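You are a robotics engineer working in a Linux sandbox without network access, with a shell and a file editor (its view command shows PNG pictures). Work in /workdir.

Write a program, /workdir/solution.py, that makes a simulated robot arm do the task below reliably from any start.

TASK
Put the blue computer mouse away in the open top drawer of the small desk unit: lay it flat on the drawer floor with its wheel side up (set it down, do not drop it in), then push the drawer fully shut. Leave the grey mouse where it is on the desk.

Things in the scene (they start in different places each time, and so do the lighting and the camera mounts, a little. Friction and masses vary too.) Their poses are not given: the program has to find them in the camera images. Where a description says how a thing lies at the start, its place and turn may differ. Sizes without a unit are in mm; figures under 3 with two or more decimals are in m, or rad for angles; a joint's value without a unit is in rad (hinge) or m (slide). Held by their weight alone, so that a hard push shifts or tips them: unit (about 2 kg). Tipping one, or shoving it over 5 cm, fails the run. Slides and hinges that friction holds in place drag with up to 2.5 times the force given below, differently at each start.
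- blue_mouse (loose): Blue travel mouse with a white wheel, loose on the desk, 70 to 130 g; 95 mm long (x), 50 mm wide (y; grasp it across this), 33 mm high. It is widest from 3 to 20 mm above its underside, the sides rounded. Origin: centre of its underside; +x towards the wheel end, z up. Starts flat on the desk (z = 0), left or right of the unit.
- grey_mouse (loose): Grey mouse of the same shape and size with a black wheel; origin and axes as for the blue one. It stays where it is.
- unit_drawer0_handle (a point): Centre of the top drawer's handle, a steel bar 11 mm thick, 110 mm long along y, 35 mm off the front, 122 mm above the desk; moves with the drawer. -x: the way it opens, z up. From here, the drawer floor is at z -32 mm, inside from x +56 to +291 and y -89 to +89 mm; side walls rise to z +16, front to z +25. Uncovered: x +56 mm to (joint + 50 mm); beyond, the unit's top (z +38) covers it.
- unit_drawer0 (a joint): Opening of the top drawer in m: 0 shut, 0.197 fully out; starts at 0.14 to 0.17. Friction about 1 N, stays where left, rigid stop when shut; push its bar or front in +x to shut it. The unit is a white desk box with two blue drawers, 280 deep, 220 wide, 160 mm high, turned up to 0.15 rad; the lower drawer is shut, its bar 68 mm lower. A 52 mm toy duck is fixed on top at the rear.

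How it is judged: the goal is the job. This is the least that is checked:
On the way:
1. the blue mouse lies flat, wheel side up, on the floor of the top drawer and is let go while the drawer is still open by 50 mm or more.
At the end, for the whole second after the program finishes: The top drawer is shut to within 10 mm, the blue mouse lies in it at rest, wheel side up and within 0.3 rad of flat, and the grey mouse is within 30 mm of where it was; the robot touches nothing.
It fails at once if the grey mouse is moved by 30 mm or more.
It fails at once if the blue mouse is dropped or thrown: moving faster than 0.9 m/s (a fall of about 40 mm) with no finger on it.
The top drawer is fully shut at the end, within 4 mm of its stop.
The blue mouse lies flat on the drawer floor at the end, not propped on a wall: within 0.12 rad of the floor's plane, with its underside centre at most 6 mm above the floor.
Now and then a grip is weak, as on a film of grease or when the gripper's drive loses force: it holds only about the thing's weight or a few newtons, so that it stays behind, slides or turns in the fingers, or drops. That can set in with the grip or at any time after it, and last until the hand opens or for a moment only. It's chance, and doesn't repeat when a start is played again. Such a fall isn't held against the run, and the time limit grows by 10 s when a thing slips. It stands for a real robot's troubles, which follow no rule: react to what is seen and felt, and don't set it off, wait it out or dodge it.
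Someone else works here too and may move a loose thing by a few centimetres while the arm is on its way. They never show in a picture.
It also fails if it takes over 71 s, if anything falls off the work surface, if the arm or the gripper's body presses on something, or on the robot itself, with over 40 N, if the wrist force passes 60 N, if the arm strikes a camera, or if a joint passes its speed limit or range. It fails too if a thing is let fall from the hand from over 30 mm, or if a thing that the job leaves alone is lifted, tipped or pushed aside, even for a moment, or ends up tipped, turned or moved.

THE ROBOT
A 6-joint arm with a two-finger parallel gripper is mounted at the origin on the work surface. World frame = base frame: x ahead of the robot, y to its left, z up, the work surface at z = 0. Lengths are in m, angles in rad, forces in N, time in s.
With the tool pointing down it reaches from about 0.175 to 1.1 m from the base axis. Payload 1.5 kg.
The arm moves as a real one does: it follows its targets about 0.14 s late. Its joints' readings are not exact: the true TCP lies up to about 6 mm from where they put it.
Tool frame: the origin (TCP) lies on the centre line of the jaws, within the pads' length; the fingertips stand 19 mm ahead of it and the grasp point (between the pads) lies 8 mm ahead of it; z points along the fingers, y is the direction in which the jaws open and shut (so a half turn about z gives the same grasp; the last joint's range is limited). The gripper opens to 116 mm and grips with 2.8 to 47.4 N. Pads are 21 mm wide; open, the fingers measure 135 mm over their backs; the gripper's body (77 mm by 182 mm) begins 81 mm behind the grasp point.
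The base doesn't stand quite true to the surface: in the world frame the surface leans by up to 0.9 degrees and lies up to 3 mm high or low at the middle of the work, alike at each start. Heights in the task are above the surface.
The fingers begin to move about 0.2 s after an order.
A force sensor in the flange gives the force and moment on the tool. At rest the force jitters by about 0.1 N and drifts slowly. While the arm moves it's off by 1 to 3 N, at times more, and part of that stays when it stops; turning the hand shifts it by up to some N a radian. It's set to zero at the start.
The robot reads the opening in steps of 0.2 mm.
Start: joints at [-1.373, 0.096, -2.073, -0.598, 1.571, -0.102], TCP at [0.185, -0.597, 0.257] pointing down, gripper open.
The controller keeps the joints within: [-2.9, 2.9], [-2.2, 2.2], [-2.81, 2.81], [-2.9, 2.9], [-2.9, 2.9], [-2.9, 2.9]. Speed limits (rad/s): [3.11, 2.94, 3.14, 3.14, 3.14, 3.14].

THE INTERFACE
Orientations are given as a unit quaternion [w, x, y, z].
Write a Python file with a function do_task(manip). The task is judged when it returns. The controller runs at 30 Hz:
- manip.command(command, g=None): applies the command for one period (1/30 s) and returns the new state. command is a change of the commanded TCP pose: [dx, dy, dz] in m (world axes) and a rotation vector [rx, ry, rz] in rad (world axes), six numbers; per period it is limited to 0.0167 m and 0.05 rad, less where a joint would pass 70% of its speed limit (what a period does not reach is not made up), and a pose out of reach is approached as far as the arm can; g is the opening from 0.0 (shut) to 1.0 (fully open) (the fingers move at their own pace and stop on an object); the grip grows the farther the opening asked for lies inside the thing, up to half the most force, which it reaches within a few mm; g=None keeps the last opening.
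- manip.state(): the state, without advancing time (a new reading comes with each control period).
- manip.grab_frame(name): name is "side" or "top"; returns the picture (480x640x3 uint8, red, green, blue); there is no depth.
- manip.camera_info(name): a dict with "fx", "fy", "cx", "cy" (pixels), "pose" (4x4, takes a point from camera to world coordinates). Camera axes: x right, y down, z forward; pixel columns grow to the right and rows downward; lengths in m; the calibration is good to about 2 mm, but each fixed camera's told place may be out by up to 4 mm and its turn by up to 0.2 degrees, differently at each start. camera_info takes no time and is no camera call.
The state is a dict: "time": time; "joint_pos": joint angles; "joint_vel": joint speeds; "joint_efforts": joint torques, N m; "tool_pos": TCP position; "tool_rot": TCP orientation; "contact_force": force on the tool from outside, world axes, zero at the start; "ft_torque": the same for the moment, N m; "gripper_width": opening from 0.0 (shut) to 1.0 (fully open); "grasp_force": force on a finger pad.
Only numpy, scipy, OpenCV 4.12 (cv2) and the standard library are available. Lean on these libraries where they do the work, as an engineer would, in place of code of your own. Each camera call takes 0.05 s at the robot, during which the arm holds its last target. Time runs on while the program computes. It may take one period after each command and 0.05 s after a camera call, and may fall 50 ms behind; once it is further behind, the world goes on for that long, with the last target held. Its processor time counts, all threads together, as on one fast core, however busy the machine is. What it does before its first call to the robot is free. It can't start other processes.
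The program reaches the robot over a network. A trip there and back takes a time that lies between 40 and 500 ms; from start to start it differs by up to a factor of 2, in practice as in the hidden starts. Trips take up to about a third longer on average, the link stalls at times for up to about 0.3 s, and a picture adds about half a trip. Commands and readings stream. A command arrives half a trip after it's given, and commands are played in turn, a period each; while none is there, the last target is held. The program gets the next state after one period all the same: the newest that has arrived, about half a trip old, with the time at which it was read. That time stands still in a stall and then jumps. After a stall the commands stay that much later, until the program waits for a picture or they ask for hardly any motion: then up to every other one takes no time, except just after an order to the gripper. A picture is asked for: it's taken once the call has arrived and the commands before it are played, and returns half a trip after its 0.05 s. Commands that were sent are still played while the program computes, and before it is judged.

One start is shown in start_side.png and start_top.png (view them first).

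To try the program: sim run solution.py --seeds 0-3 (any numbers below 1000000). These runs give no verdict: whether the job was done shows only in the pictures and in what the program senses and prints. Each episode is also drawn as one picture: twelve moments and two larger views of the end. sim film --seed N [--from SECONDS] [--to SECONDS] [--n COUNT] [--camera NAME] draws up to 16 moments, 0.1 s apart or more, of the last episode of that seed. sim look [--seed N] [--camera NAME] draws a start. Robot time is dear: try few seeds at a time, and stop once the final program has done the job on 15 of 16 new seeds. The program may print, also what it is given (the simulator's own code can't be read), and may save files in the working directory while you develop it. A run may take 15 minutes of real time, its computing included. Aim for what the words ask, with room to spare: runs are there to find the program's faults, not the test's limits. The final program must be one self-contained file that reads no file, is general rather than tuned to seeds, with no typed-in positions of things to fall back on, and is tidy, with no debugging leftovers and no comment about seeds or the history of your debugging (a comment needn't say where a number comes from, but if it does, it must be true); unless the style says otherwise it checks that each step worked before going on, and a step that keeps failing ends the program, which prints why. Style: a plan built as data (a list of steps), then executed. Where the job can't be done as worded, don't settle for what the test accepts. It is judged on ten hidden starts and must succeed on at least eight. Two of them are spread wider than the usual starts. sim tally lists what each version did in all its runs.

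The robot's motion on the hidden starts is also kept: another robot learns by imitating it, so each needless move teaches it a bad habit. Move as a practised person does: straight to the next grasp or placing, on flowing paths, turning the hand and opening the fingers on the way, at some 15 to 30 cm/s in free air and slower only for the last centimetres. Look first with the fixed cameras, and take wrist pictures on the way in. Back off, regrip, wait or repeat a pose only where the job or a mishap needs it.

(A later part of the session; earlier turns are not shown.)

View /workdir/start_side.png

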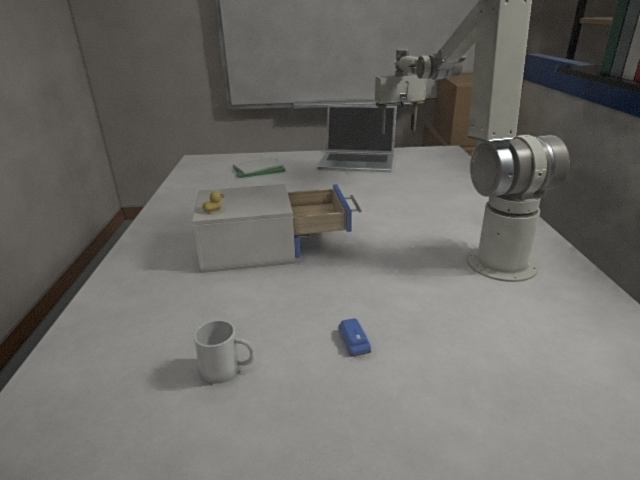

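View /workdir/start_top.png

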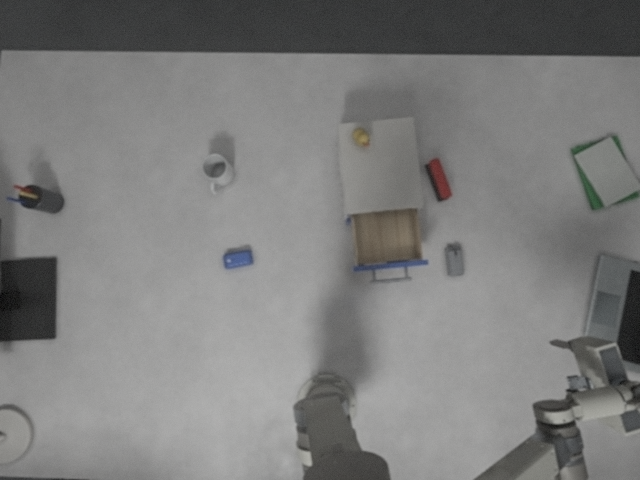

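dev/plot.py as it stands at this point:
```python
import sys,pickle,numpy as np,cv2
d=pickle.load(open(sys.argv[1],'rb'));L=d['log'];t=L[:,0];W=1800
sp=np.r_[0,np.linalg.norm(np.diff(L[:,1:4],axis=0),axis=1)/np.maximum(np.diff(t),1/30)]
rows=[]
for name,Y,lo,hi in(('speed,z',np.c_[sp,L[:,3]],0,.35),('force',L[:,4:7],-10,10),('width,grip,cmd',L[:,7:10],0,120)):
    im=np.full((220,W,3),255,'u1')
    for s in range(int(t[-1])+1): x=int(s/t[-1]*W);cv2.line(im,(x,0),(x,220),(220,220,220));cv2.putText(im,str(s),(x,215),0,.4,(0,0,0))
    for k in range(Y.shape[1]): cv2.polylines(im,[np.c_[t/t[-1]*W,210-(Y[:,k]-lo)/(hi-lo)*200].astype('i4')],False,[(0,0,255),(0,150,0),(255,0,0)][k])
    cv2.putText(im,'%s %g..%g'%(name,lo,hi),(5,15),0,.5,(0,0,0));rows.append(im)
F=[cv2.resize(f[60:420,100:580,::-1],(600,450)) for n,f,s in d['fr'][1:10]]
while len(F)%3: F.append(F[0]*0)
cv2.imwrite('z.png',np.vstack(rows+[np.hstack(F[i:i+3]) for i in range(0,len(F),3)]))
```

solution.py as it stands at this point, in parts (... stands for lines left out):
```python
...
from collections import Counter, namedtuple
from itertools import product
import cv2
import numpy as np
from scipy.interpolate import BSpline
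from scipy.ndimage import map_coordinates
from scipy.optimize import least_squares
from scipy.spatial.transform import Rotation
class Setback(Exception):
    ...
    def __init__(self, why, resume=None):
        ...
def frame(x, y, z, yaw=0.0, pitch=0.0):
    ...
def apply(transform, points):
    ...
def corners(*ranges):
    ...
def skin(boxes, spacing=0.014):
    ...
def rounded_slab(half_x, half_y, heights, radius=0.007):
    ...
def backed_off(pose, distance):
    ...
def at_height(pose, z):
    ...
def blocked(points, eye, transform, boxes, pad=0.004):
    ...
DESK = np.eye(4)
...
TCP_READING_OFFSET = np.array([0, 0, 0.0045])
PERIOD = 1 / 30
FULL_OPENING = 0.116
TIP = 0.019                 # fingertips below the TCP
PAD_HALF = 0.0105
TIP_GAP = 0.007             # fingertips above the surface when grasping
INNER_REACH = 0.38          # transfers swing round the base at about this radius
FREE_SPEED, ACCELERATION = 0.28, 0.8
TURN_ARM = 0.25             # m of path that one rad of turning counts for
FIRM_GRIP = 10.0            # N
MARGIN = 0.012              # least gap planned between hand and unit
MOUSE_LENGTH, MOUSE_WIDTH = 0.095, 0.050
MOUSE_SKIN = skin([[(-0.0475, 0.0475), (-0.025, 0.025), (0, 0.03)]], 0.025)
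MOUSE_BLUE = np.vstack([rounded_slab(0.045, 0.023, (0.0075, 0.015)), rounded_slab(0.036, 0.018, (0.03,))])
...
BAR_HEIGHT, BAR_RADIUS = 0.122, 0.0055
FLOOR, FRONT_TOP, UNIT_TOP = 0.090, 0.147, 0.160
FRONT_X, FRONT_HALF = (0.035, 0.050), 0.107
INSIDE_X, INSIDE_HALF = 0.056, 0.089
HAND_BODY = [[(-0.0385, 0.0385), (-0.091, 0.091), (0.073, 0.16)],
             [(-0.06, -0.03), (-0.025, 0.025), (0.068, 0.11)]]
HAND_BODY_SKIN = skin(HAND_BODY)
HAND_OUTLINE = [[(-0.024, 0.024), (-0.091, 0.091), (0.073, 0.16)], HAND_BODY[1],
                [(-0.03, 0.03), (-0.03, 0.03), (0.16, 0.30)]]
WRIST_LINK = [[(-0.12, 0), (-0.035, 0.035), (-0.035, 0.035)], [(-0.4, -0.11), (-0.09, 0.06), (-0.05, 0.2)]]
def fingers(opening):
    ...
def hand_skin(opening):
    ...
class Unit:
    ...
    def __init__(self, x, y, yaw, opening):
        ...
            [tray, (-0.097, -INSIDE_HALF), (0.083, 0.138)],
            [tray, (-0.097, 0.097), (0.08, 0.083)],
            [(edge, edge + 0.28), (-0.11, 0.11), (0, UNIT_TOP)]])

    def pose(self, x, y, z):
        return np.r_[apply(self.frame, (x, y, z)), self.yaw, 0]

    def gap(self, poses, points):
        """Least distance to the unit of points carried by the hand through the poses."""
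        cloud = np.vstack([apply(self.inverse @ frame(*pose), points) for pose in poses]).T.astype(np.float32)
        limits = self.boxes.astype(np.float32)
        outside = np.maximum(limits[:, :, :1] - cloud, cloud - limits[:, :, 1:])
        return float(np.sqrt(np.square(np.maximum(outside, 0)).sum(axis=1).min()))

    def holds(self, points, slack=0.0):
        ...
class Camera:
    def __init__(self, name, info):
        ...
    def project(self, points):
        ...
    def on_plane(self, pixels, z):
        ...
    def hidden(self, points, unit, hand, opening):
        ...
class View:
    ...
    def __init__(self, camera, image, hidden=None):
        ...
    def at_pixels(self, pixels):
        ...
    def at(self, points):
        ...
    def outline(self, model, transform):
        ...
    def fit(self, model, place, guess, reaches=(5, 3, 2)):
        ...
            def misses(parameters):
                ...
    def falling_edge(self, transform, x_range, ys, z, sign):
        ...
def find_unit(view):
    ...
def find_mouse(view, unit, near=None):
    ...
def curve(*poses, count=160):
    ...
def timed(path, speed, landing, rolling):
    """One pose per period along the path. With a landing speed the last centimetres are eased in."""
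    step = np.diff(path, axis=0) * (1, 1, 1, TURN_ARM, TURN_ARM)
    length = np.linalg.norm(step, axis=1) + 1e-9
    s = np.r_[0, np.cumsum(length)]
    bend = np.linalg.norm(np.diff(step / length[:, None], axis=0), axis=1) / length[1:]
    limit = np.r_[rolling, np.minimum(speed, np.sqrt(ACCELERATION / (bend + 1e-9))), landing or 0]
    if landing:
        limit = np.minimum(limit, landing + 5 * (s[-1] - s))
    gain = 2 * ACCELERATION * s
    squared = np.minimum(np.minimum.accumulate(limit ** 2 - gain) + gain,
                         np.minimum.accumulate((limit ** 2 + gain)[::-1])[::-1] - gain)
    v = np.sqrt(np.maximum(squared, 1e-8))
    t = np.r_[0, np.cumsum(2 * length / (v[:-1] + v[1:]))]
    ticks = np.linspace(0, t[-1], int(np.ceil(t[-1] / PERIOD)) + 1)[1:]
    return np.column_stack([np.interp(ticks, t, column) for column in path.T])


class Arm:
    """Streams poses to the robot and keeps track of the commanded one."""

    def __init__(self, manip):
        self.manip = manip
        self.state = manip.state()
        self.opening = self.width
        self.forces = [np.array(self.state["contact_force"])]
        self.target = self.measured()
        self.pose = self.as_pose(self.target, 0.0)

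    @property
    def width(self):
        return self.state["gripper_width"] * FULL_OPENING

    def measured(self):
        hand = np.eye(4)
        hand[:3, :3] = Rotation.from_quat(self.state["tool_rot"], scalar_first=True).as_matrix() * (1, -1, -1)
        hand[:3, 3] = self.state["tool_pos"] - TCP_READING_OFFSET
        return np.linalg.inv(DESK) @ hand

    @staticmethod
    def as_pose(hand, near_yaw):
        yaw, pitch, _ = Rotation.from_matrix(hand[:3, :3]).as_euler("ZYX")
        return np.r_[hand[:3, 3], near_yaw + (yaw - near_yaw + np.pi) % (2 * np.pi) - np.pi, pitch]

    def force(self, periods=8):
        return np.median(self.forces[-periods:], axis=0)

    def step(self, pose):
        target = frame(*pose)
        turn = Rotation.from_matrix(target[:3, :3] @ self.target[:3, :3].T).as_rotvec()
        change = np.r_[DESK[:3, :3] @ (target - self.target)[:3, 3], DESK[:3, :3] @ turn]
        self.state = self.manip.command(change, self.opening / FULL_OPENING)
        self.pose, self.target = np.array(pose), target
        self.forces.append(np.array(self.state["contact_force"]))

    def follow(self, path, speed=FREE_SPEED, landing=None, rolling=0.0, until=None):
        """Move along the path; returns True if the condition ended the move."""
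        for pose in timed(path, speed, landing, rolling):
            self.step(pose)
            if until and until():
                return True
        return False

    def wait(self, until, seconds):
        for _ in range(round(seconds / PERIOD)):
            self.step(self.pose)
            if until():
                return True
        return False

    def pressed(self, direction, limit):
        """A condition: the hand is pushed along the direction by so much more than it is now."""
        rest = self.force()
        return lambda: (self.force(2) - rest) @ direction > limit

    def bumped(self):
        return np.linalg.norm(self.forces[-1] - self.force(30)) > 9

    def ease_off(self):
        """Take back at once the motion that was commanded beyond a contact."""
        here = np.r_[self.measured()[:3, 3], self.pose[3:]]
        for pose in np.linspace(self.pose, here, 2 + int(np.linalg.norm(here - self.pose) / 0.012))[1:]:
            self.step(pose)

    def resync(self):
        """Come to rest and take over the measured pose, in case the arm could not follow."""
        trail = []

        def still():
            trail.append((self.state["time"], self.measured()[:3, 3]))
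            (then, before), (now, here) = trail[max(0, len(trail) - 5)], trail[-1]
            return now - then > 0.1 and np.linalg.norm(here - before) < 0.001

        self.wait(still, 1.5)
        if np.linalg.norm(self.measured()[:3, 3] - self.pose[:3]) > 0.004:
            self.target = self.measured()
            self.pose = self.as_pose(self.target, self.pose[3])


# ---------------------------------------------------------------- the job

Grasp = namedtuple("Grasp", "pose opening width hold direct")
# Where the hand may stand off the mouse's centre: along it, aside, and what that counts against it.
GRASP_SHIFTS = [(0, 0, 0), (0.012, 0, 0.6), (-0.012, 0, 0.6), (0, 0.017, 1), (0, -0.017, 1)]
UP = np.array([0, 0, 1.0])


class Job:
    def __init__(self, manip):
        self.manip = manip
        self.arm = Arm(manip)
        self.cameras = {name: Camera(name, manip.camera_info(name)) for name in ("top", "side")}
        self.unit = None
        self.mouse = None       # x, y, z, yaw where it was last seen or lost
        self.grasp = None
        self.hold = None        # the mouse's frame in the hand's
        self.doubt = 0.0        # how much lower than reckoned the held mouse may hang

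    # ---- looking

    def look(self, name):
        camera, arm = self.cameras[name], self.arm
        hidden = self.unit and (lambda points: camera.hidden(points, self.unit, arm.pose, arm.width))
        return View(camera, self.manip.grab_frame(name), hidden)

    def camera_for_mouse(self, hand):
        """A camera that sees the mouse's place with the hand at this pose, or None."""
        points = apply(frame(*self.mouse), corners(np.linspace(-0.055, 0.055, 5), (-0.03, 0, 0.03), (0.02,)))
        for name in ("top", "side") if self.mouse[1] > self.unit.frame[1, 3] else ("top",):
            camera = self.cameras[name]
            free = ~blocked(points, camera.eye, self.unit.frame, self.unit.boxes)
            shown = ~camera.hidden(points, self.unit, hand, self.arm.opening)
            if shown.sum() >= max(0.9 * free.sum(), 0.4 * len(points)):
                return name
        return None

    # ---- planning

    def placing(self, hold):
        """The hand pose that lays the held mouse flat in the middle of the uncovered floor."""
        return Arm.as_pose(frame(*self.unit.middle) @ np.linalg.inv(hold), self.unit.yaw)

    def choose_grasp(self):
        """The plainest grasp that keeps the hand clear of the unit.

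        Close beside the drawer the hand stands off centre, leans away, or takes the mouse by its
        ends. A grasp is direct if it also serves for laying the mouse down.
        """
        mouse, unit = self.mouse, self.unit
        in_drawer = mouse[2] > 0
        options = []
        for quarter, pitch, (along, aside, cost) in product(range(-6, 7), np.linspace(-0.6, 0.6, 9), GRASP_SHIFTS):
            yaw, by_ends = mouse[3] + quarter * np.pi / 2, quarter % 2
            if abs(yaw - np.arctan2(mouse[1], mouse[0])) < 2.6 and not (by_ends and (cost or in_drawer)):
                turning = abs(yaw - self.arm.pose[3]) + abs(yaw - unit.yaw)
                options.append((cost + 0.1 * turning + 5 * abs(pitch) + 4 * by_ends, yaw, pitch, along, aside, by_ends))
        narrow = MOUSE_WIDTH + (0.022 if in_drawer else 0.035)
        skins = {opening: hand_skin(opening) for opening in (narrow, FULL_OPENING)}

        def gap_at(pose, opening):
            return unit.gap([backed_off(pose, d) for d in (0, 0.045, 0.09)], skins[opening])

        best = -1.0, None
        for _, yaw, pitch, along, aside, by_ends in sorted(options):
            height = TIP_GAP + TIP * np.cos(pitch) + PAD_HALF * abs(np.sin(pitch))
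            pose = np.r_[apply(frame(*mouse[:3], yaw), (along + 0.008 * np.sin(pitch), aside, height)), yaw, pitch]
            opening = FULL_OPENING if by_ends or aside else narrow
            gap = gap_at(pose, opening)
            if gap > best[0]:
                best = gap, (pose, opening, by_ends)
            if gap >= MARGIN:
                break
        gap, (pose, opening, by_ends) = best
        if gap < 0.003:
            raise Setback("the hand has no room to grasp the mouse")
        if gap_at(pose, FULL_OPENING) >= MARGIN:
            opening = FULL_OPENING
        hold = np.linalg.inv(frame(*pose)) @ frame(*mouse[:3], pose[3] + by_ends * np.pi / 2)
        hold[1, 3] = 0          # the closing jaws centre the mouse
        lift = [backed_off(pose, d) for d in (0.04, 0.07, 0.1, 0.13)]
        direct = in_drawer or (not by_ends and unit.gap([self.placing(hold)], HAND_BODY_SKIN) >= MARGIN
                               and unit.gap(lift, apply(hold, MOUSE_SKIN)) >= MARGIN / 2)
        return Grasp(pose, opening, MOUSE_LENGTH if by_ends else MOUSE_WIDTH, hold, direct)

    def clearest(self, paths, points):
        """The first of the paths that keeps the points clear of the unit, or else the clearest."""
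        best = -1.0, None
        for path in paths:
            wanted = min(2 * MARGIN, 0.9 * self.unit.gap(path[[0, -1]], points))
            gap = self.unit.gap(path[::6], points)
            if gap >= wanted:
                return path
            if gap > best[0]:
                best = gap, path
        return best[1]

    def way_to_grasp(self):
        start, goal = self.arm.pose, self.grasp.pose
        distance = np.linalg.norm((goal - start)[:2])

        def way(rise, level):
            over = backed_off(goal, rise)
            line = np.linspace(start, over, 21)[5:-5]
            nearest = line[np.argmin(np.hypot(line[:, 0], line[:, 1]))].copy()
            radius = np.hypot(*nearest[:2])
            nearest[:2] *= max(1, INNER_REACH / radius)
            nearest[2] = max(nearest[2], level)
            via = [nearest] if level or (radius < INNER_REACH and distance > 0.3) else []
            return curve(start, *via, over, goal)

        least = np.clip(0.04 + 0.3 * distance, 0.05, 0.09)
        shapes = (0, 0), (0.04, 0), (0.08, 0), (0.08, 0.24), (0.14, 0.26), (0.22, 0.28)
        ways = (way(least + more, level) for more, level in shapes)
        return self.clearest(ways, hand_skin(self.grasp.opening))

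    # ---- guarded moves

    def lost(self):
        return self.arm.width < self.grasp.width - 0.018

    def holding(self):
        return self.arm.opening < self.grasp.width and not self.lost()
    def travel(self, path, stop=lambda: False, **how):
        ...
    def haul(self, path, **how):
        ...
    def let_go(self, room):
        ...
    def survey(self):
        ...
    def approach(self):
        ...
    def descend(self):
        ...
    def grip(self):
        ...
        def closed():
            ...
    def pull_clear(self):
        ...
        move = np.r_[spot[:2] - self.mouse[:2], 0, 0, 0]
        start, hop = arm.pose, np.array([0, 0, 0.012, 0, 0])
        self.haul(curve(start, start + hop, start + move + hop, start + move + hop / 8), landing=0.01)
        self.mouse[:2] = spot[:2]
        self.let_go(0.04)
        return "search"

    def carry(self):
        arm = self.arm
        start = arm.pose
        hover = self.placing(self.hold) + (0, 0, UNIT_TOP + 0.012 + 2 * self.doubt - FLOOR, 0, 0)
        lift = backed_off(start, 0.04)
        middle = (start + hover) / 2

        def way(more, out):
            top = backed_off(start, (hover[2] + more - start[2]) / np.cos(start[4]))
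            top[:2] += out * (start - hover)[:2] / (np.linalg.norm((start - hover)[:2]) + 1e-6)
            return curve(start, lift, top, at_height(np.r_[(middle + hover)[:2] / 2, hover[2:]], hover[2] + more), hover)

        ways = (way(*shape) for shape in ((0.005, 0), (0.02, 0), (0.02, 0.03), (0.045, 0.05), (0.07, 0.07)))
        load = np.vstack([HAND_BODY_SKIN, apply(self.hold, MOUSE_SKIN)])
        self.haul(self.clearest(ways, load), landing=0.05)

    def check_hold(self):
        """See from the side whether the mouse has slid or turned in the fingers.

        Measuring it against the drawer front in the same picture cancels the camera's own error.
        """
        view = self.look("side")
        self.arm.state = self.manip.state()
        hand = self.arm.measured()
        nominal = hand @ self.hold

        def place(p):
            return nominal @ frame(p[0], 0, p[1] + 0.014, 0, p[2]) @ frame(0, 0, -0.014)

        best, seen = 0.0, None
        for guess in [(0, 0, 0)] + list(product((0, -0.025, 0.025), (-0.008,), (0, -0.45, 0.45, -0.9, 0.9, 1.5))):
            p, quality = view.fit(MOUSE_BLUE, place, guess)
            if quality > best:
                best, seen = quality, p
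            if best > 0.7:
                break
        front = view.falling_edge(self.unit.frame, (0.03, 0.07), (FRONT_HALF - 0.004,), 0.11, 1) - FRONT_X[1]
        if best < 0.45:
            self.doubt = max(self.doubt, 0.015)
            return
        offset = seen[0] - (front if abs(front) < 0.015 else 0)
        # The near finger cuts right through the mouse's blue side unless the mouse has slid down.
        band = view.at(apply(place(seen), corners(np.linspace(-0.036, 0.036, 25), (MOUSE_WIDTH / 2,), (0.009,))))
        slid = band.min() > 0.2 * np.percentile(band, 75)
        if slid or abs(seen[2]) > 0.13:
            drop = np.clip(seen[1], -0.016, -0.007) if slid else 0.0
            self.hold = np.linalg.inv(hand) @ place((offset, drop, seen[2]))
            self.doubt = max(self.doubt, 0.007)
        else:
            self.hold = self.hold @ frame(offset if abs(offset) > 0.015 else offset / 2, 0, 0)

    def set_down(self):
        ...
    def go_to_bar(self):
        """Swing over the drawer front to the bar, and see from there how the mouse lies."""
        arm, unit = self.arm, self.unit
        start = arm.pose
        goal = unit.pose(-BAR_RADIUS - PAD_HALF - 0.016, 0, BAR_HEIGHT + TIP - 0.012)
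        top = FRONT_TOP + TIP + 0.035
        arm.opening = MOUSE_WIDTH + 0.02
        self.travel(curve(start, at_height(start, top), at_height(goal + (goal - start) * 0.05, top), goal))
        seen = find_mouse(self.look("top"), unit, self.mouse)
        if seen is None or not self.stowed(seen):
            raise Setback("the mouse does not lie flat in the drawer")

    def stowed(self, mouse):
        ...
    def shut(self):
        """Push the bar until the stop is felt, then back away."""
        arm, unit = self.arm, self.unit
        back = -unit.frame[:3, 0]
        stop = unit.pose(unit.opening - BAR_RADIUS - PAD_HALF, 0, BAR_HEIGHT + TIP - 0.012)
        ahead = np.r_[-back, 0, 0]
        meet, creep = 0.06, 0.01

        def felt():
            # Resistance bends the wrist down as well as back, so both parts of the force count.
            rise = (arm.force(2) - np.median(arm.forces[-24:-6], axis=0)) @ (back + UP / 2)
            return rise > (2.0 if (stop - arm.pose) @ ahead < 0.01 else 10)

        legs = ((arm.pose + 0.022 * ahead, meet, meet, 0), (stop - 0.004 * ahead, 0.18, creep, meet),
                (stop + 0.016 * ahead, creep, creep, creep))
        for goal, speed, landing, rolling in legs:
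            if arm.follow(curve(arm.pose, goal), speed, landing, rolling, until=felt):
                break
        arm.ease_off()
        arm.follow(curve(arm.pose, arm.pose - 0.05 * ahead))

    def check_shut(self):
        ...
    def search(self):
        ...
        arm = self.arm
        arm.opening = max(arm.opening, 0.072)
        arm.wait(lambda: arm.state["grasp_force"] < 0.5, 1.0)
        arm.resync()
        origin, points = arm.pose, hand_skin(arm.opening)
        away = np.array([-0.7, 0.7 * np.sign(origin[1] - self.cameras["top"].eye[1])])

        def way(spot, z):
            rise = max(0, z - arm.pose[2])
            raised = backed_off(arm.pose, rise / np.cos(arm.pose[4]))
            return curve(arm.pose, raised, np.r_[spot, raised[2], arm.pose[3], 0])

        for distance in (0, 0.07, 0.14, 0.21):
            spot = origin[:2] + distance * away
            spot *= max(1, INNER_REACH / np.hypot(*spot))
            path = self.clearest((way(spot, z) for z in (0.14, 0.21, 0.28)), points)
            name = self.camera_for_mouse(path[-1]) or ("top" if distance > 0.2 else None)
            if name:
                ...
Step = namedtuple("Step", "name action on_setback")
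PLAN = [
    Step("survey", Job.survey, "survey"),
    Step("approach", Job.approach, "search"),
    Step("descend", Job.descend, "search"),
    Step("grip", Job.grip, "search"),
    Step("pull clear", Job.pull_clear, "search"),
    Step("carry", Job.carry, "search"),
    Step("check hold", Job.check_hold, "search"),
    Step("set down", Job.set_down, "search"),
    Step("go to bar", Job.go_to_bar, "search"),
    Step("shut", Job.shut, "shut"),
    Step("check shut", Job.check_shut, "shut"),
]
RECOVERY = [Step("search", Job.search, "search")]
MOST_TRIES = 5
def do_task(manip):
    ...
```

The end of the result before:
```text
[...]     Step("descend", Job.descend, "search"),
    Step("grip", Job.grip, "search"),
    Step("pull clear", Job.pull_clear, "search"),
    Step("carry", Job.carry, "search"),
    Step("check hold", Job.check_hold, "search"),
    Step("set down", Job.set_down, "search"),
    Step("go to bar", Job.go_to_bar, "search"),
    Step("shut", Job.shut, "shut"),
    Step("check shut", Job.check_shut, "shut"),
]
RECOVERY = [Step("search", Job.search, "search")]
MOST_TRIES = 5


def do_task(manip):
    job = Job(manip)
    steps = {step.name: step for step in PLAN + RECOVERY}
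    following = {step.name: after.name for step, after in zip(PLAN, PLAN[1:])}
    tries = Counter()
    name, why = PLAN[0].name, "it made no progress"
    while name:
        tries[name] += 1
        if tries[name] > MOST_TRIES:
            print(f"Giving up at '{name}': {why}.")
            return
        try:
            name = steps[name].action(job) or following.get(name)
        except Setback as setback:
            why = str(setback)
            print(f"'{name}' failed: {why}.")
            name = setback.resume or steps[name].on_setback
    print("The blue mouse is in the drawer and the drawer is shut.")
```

```bash
cd /workdir/dev; python3 plot.py r_407887.pkl
```

View /workdir/dev/z.png

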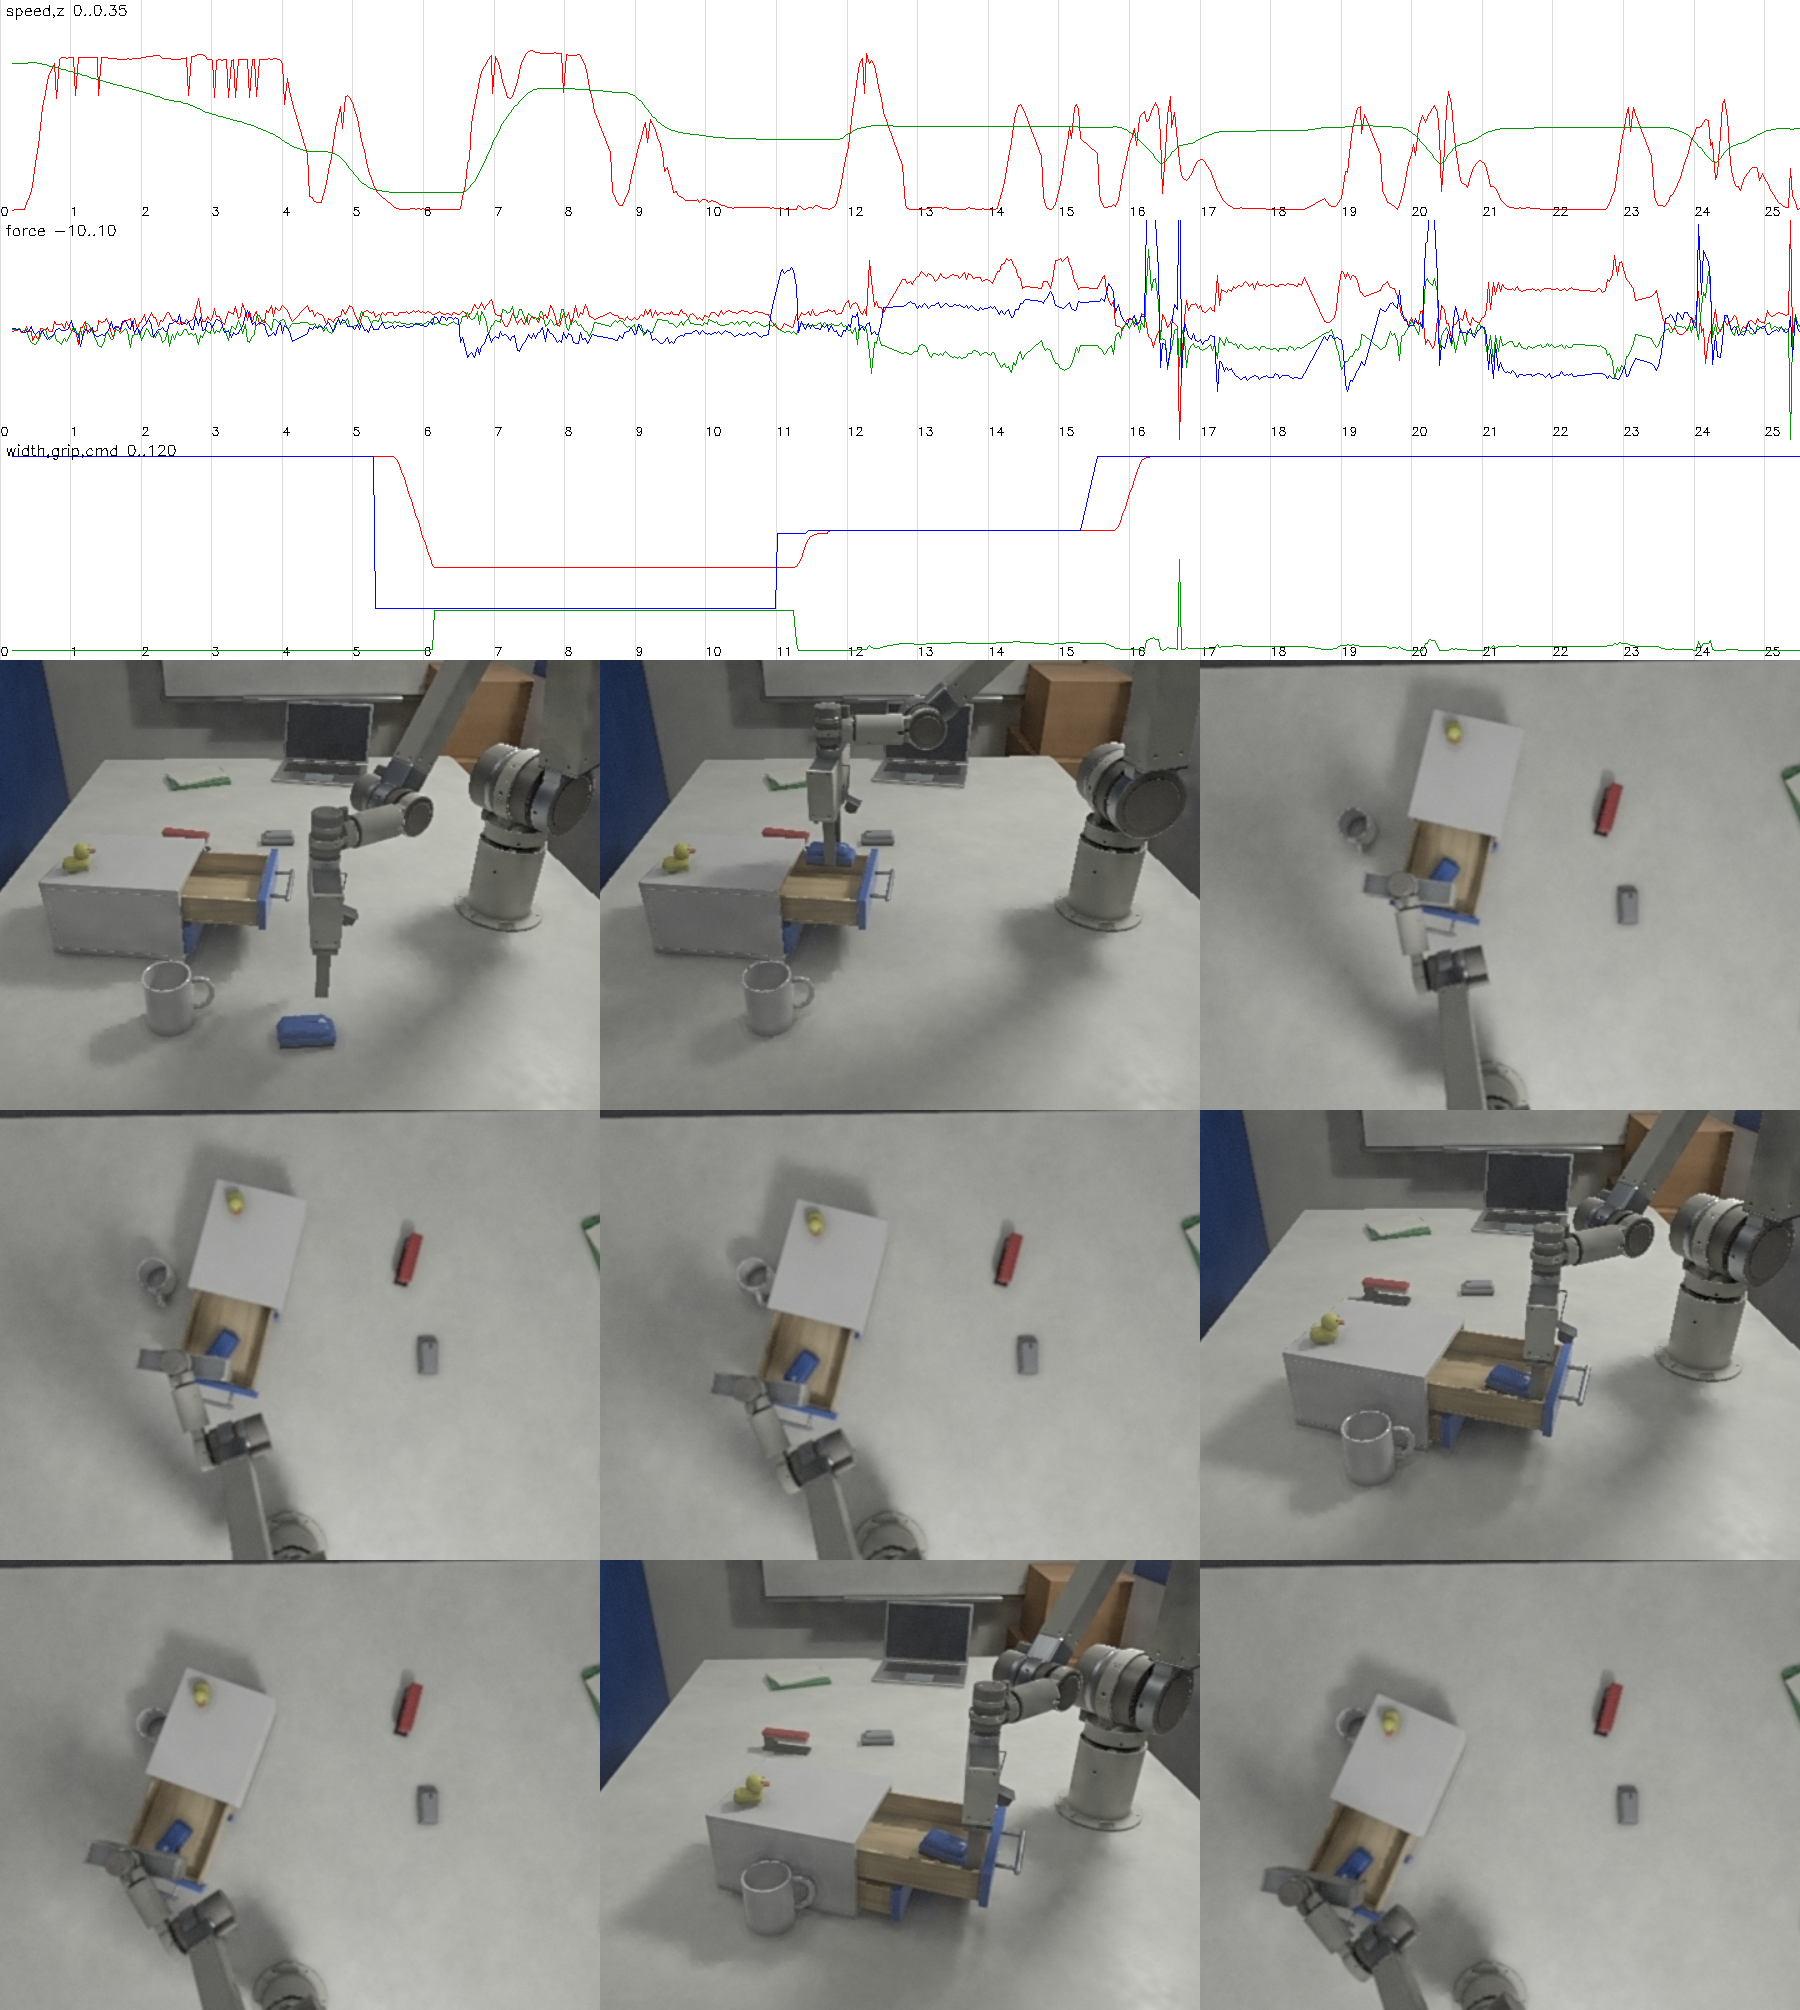

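```bash
cd /workdir; python3 - <<'E'
s=open('solution.py').read()
def rep(a,b):
    global s
    assert s.count(a)==1,a
    s=s.replace(a,b)
def between(a,b,new):
    global s
    i=s.index(a);j=s.index(b,i);s=s[:i]+new+s[j:]
rep('''        def way(spot, z):
            rise = max(0, z - arm.pose[2])
            raised = backed_off(arm.pose, rise / np.cos(arm.pose[4]))
            return curve(arm.pose, raised, np.r_[spot, raised[2], arm.pose[3], 0])

''','''        def way(spot, z):
            """Straight back along the fingers, and only then aside."""
            raised = backed_off(arm.pose, max(0, z - arm.pose[2]) / np.cos(arm.pose[4]))
            return curve(arm.pose, 0.4 * arm.pose + 0.6 * raised, raised, np.r_[spot, raised[2], arm.pose[3], 0])

''')
rep('''            path = self.clearest((way(spot, z) for z in (0.14, 0.21, 0.28)), points)
''','''            path = way(spot, 0.14)
            if self.unit.gap(path[::6], points) < 2 * MARGIN:
                path = way(spot, UNIT_TOP + TIP + 0.04)
''')
between("    def way_to_grasp","    # ---- guarded",'''    def way_to_grasp(self):
        start, goal = self.arm.pose, self.grasp.pose
        distance = np.linalg.norm((goal - start)[:2])

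        def ways():
            least = np.clip(0.04 + 0.3 * distance, 0.05, 0.09)
            for more, level in ((0, 0), (0.04, 0), (0.08, 0), (0.08, 0.24), (0.14, 0.26)):
                over = backed_off(goal, least + more)
                line = np.linspace(start, over, 21)[5:-5]
                nearest = line[np.argmin(np.hypot(line[:, 0], line[:, 1]))].copy()
                radius = np.hypot(*nearest[:2])
                nearest[:2] *= max(1, INNER_REACH / radius)
                nearest[2] = max(nearest[2], level)
                via = [nearest] if level or (radius < INNER_REACH and distance > 0.3) else []
                yield curve(start, *via, over, goal)
            raised, over = (backed_off(pose, max(0, 0.22 - pose[2])) for pose in (start, goal))
            yield curve(start, (start + raised) / 2, raised, over, (over + goal) / 2, goal)

        return self.clearest(ways(), hand_skin(self.grasp.opening))

''')
between("    def carry(self)","    def check_hold",'''    def carry(self):
        """Lift the mouse and swing it in over the middle of the drawer."""
        start = self.arm.pose
        hover = self.placing(self.hold) + (0, 0, UNIT_TOP + MARGIN + 2 * self.doubt - FLOOR, 0, 0)
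        outward = np.r_[(start - hover)[:2], 0, 0, 0]

        def way(higher, wider):
            top = backed_off(start, (hover[2] + higher - start[2]) / np.cos(start[4]))
            top += wider * outward / (np.linalg.norm(outward) + 1e-6)
            late = at_height(hover + outward / 4, hover[2] + higher)
            return curve(start, backed_off(start, 0.04), top, late, hover)

        ways = (way(*shape) for shape in ((0.005, 0), (0.02, 0), (0.02, 0.03), (0.045, 0.05), (0.07, 0.07)))
        load = np.vstack([HAND_BODY_SKIN, apply(self.hold, MOUSE_SKIN)])
        self.haul(self.clearest(ways, load), landing=0.05)

''')
rep('''        top = FRONT_TOP + TIP + 0.035
        arm.opening = MOUSE_WIDTH + 0.02
        self.travel(curve(start, at_height(start, top), at_height(goal + (goal - start) * 0.05, top), goal))
''','''        beyond = np.r_[(goal + 0.05 * (goal - start))[:2], goal[2:]]
        arm.opening = MOUSE_WIDTH + 0.02
        tops = FRONT_TOP + TIP + np.array([0.035, 0.06, 0.09])
        ways = (curve(start, at_height(start, top), at_height(beyond, top), goal) for top in tops)
        self.travel(self.clearest(ways, hand_skin(arm.opening)))
''')
rep("goal = unit.pose(-BAR_RADIUS - PAD_HALF - 0.016, 0, BAR_HEIGHT + TIP - 0.012)","goal = unit.pushing(-0.016)")
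rep("stop = unit.pose(unit.opening - BAR_RADIUS - PAD_HALF, 0, BAR_HEIGHT + TIP - 0.012)","stop = unit.pushing(unit.opening)")
rep('''    def gap(self''','''    def pushing(self, travel):
        """The hand pose with the fingers against the bar, after it has gone in by the travel."""
        return self.pose(travel - BAR_RADIUS - PAD_HALF, 0, BAR_HEIGHT + TIP - 0.012)

    def gap(self''')
rep("wanted = min(2 * MARGIN, 0.9 * self.unit.gap(path[[0, -1]], points))","wanted = np.clip(0.9 * self.unit.gap(path[[0, -1]], points), 0.002, 2 * MARGIN)")
open('solution.py','w').write(s)
E
cat > dev/t9.py <<'E'
import sys;sys.path.insert(0,'/workdir')
from solution import *
import solution as S,pickle
from collections import Counter
np.set_printoptions(precision=3,suppress=True,linewidth=200)
d=pickle.load(open('/workdir/dev/s0.pkl','rb'));rng=np.random.default_rng(0)
class M:
    def state(s): return dict(time=0,gripper_width=1,grasp_force=0,contact_force=np.zeros(3),tool_pos=np.array([.185,-.5965,.2567]),tool_rot=np.array([0,.805,-.593,0]))
    def camera_info(s,n): return d[n+'_info']
class J(Job):
    def look(s,n): return None
    def travel(s,path,stop=None,**how):
        pts=hand_skin(s.arm.opening if not s.h else s.grasp.width)
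        if s.h: pts=np.vstack([pts,apply(s.hold,MOUSE_SKIN)])
        reach=np.hypot(np.hypot(path[:,0],path[:,1])-.16,path[:,2]-.04)[abs(path[:,4])<.1]
        s.g.append((s.tag,round(s.unit.gap(path[::2],pts),3),reach.min().round(3) if len(reach) else 1,np.abs(np.arctan2(path[:,1],path[:,0])-path[:,3]).max().round(2)));s.arm.pose=path[-1]
    def haul(s,p,**k): s.h=True;s.travel(p);s.h=False
    def let_go(s,r): s.arm.opening=min(.116,s.grasp.width+r)
mins={};C=Counter()
for k in range(400):
    j=J(M());j.g=[];j.h=False;j.arm.wait=lambda*a:1;j.arm.resync=lambda:0
    u=j.unit=Unit(rng.uniform(.37,.55),rng.uniform(-.15,.18),rng.uniform(-.18,.18),rng.uniform(.135,.175))
    side=rng.choice([-1,1]);m=np.r_[u.pose(rng.uniform(-.15,.17),side*(rng.uniform(.16,.26) if k%2 else rng.uniform(.2,.5)),0)[:3],rng.uniform(0,6.28)]
    a=rng.uniform(0,6.28);m2=m+np.r_[.03*np.cos(a),.03*np.sin(a),0,0]*(k%3==0)
    if np.hypot(*m[:2])<.36: continue
    j.mouse=m.copy();S.find_mouse=lambda *a: m2.copy()
    try:
        j.tag='approach';j.approach();j.tag='descend';j.descend();j.hold=j.grasp.hold
        if not j.grasp.direct:
            C['pull']+=1;j.tag='pull';j.pull_clear();m2=j.mouse.copy();j.tag='search';j.search();j.tag='descend2';j.descend();j.hold=j.grasp.hold
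            if not j.grasp.direct: C['pull twice']+=1
        j.tag='carry';j.carry();j.arm.pose=j.placing(j.hold);j.arm.opening=.07;m2=np.r_[u.middle[:4]];j.mouse=m2
        if k%4==0: j.tag='search2';j.search()
        j.tag='bar';j.go_to_bar();C['ok']+=1
    except Setback as e: print(k,e,apply(u.inverse,m2[:3]),(m[3]-u.yaw)%np.pi)
    for t,g,r,y in j.g:
        mins.setdefault(t,[]).append((g,r,y))
        if g<.006 or r<.17 or y>2.8: print(k,t,g,r,y,apply(u.inverse,m[:3]),j.grasp.pose,u.frame[:2,3])
print(C)
for t,v in mins.items(): v=np.array(v);print(t,len(v),v.min(0),np.percentile(v[:,0],5),v[:,2].max())
E
OMP_NUM_THREADS=1 python3 dev/t9.py
```

```text
Counter({'ok': 379, 'pull': 12})
approach 379 [0.013 0.2   0.02 ] 0.024900000000000002 2.57
descend 379 [0.011 0.182 0.03 ] 0.015 2.6
carry 379 [0.011 0.182 0.06 ] 0.015 2.6
search2 99 [0.014 0.31  0.01 ] 0.014 0.67
bar 379 [0.014 0.202 0.   ] 0.014 0.67
pull 12 [0.013 0.402 0.2  ] 0.013 2.61
search 12 [0.039 0.293 0.18 ] 0.0478 2.63
descend2 12 [0.029 0.29  0.18 ] 0.02955 2.61
```

```bash
cd /workdir; cat solution.py > dev/run.py; cat >> dev/run.py <<'E'

_lg=Job.let_go
def _bad(self,room):
    _lg(self,room); raise Setback("injected")
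Job.let_go=_bad
E
cat dev/tail.py >> dev/run.py; sim run dev/run.py --seeds 11; grep -n "DEV\|seed" solution.py; python3 -m pyflakes solution.py 2>&1 | head; awk 'length>120{print FILENAME": "FNR}' solution.py
```

```text
seed 11: ran (19.67 s)
  peaks (forces smoothed over 0.04 s; joint_speed as a share of its limit): {'wrist_N': 5.75, 'joint_speed': 0.24}
  printed:
    'set down' failed: injected.
    The blue mouse is in the drawer and the drawer is shut.
    /workdir/dev/r_407887.pkl
seed 11 drawn, picture: /workdir/pics/film_52_11.png
1 run
```

```bash
cd /workdir; sim run solution.py --seeds 500-507 | grep -v printed
```

```text
seed 500: ran (18.09 s)
  peaks (forces smoothed over 0.04 s; joint_speed as a share of its limit): {'wrist_N': 7.12, 'joint_speed': 0.23}; upsets: ['blue_mouse was moved 22 mm at 4.0 s']
    The blue mouse is in the drawer and the drawer is shut.
seed 501: ran (16.1 s)
  peaks (forces smoothed over 0.04 s; joint_speed as a share of its limit): {'wrist_N': 5.68, 'joint_speed': 0.23}
    The blue mouse is in the drawer and the drawer is shut.
seed 502: ran (16.62 s)
  peaks (forces smoothed over 0.04 s; joint_speed as a share of its limit): {'wrist_N': 6.82, 'joint_speed': 0.26}; upsets: ['blue_mouse was moved 20 mm at 1.3 s']
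    The blue mouse is in the drawer and the drawer is shut.
seed 503: ran (18.96 s, 0.05 s of it while the program computed)
  peaks (forces smoothed over 0.04 s; joint_speed as a share of its limit): {'wrist_N': 6.73, 'joint_speed': 0.24}
    The blue mouse is in the drawer and the drawer is shut.
seed 504: ran (19.02 s)
  peaks (forces smoothed over 0.04 s; joint_speed as a share of its limit): {'wrist_N': 6.77, 'joint_speed': 0.32}
    The blue mouse is in the drawer and the drawer is shut.
seed 505: ran (17.89 s)
  peaks (forces smoothed over 0.04 s; joint_speed as a share of its limit): {'wrist_N': 6.36, 'joint_speed': 0.23}
    The blue mouse is in the drawer and the drawer is shut.
seed 506: ran (16.85 s)
  peaks (forces smoothed over 0.04 s; joint_speed as a share of its limit): {'wrist_N': 7.45, 'joint_speed': 0.35}; upsets: ['blue_mouse was moved 34 mm at 1.9 s']
    The blue mouse is in the drawer and the drawer is shut.
seed 507: ran (15.82 s)
  peaks (forces smoothed over 0.04 s; joint_speed as a share of its limit): {'wrist_N': 6.04, 'joint_speed': 0.22}
    The blue mouse is in the drawer and the drawer is shut.
seed 500 drawn, picture: /workdir/pics/film_60_500.png
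seed 501 drawn, picture: /workdir/pics/film_60_501.png
seed 502 drawn, picture: /workdir/pics/film_60_502.png
seed 503 drawn, picture: /workdir/pics/film_60_503.png
seed 504 drawn, picture: /workdir/pics/film_60_504.png
seed 505 drawn, picture: /workdir/pics/film_60_505.png
seed 506 drawn, picture: /workdir/pics/film_60_506.png
seed 507 drawn, picture: /workdir/pics/film_60_507.png
8 run
```

```bash
cd /workdir; sim run solution.py --seeds 508-515 | grep -v printed; sim tally | tail -8; python3 - <<'E'
import cv2,glob,numpy as np
T=[]
for s in range(500,516):
    im=cv2.imread(glob.glob('pics/film_*_%d.png'%s)[0])
    a=cv2.resize(im[450+40:450+170,30:230],(300,195)); b=cv2.resize(im[675+110:675+340,600+90:600+443],(300,195))
    t=np.hstack([a,b]);cv2.putText(t,str(s),(5,18),0,.6,(0,0,255),2);T.append(t)
T+=[T[0]*0]*2
cv2.imwrite('dev/z.png',np.vstack([np.hstack(T[i:i+3]) for i in range(0,18,3)]))
E
```

View /workdir/dev/z.png

```text
seed 508: ran (18.92 s)
  peaks (forces smoothed over 0.04 s; joint_speed as a share of its limit): {'wrist_N': 6.63, 'joint_speed': 0.25}; upsets: ['blue_mouse was moved 34 mm at 4.1 s']
    The blue mouse is in the drawer and the drawer is shut.
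seed 509: ran (21.23 s)
  peaks (forces smoothed over 0.04 s; joint_speed as a share of its limit): {'wrist_N': 6.02, 'joint_speed': 0.54}
    The blue mouse is in the drawer and the drawer is shut.
seed 510: ran (18.77 s)
  peaks (forces smoothed over 0.04 s; joint_speed as a share of its limit): {'wrist_N': 7.29, 'joint_speed': 0.25}
    The blue mouse is in the drawer and the drawer is shut.
seed 511: ran (16.72 s)
  peaks (forces smoothed over 0.04 s; joint_speed as a share of its limit): {'wrist_N': 5.91, 'joint_speed': 0.29}
    The blue mouse is in the drawer and the drawer is shut.
seed 512: ran (18.1 s)
  peaks (forces smoothed over 0.04 s; joint_speed as a share of its limit): {'wrist_N': 6.39, 'joint_speed': 0.38}
    The blue mouse is in the drawer and the drawer is shut.
seed 513: ran (17.66 s)
  peaks (forces smoothed over 0.04 s; joint_speed as a share of its limit): {'wrist_N': 5.42, 'joint_speed': 0.24}; upsets: ['blue_mouse was moved 31 mm at 3.9 s']
    The blue mouse is in the drawer and the drawer is shut.
seed 514: ran (17.42 s)
  peaks (forces smoothed over 0.04 s; joint_speed as a share of its limit): {'wrist_N': 5.57, 'joint_speed': 0.24}
    The blue mouse is in the drawer and the drawer is shut.
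seed 515: ran (15.21 s)
  peaks (forces smoothed over 0.04 s; joint_speed as a share of its limit): {'wrist_N': 5.28, 'joint_speed': 0.2}
    The blue mouse is in the drawer and the drawer is shut.
seed 508 drawn, picture: /workdir/pics/film_68_508.png
seed 509 drawn, picture: /workdir/pics/film_68_509.png
seed 510 drawn, picture: /workdir/pics/film_68_510.png
seed 511 drawn, picture: /workdir/pics/film_68_511.png
seed 512 drawn, picture: /workdir/pics/film_68_512.png
seed 513 drawn, picture: /workdir/pics/film_68_513.png
seed 514 drawn, picture: /workdir/pics/film_68_514.png
seed 515 drawn, picture: /workdir/pics/film_68_515.png
8 run
version 6, dev/run.py: 4 runs, on seeds 15,146,157,174; peak wrist force 8 N, highest fall 0 mm, largest shift of a thing to be left alone 0 mm
version 7, dev/run.py: 8 runs, on seeds 20-27; peak wrist force 9 N, highest fall 0 mm, largest shift of a thing to be left alone 0 mm
version 8, dev/run.py: 8 runs, on seeds 28-35; peak wrist force 7 N, highest fall 0 mm, largest shift of a thing to be left alone 0 mm
version 9, dev/run.py: 1 runs, on seeds 6; peak wrist force 12 N, highest fall 0 mm, largest shift of a thing to be left alone 0 mm
version 10, dev/run.py: 1 runs, on seeds 8; peak wrist force 6 N, highest fall 0 mm, largest shift of a thing to be left alone 0 mm
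version 11, dev/run.py: 1 runs, on seeds 11; peak wrist force 25 N, highest fall 4 mm, largest shift of a thing to be left alone 0 mm
version 12, dev/run.py: 1 runs, on seeds 11; peak wrist force 6 N, highest fall 0 mm, largest shift of a thing to be left alone 0 mm
version 13, solution.py as it stands: 16 runs, on seeds 500-515; peak wrist force 8 N, highest fall 0 mm, largest shift of a thing to be left alone 0 mm
```

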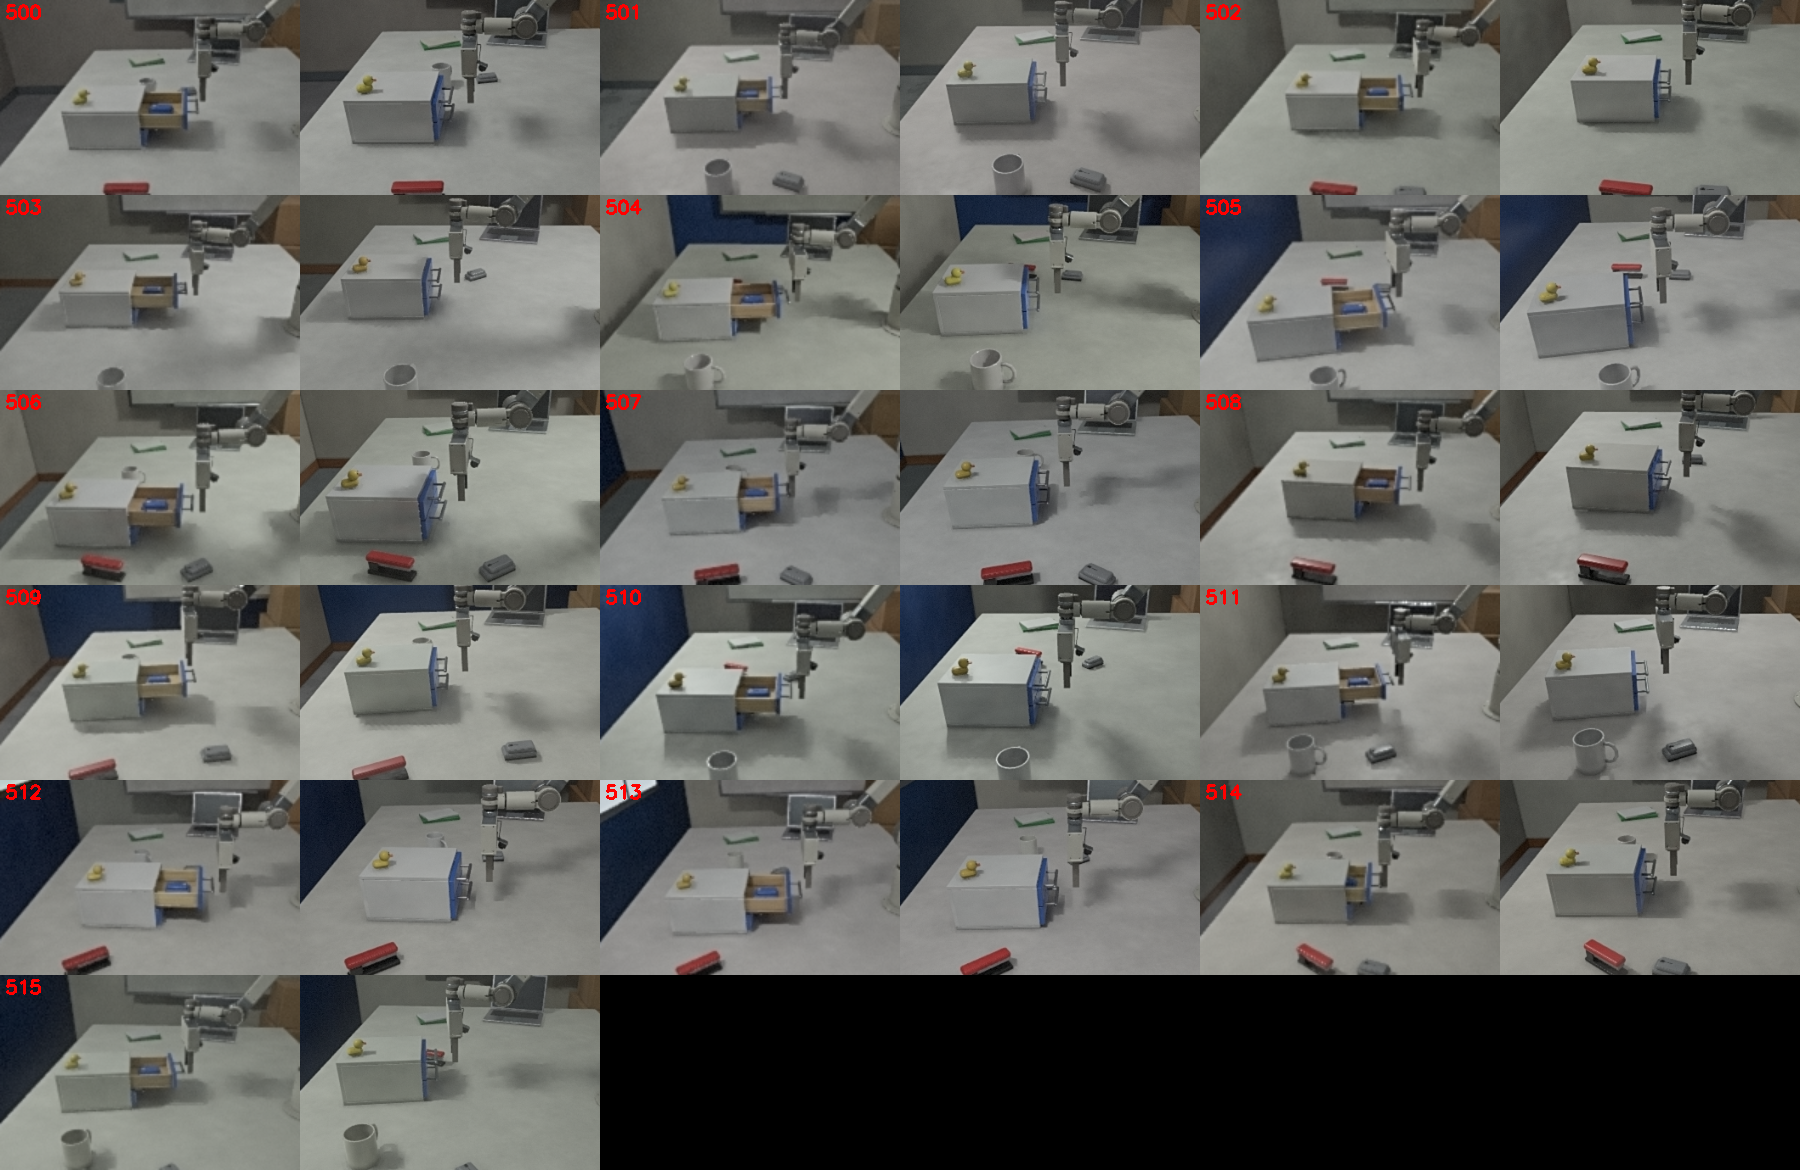

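```bash
cd /workdir; cp $(ls pics/film_*_509.png) dev/z.png
```

View /workdir/dev/z.png

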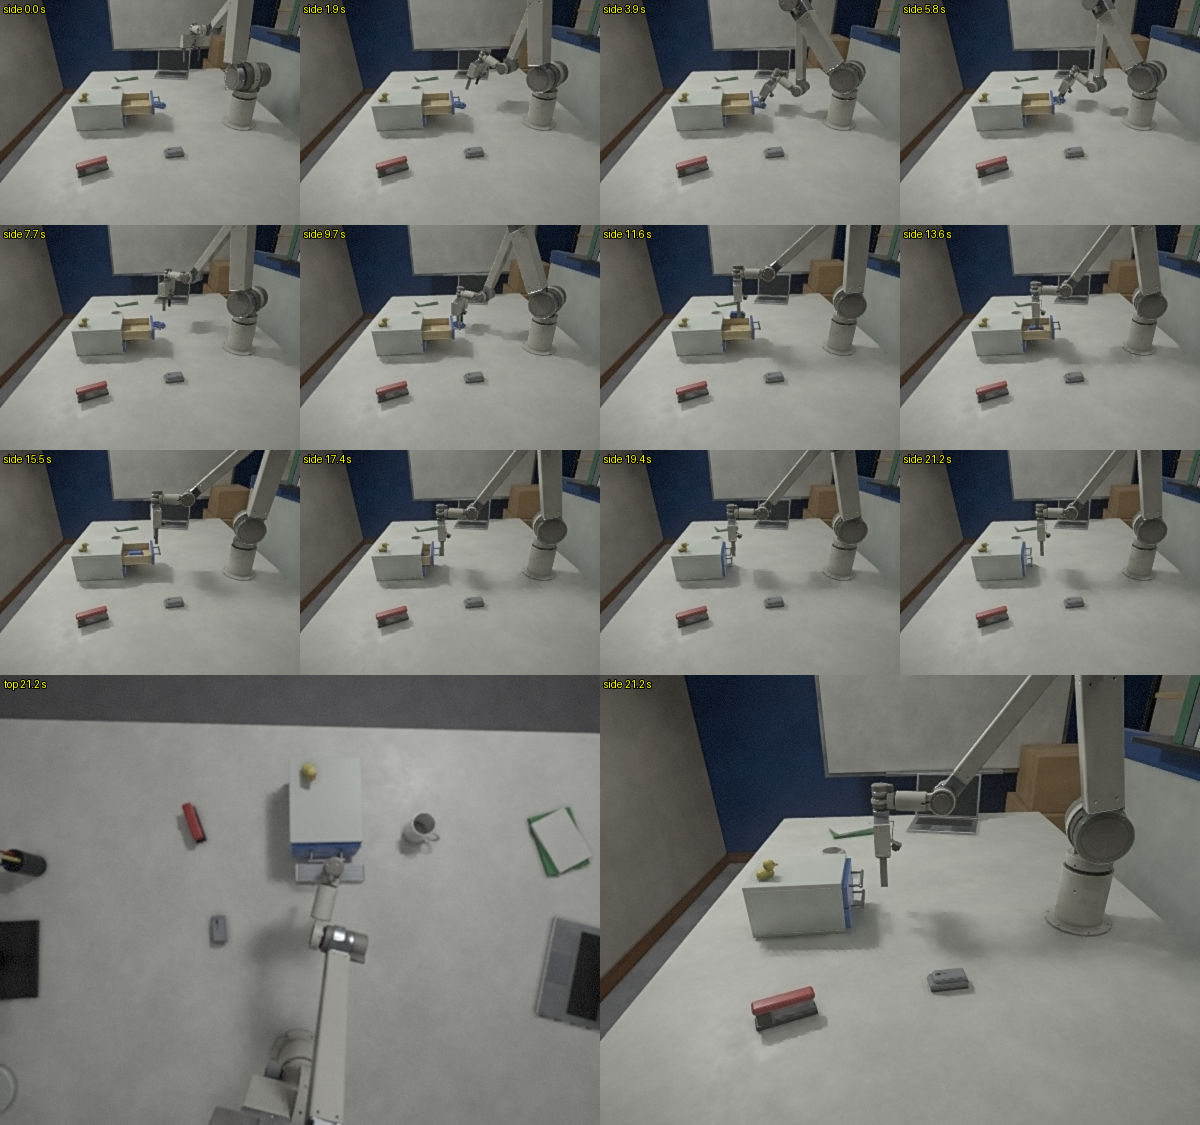

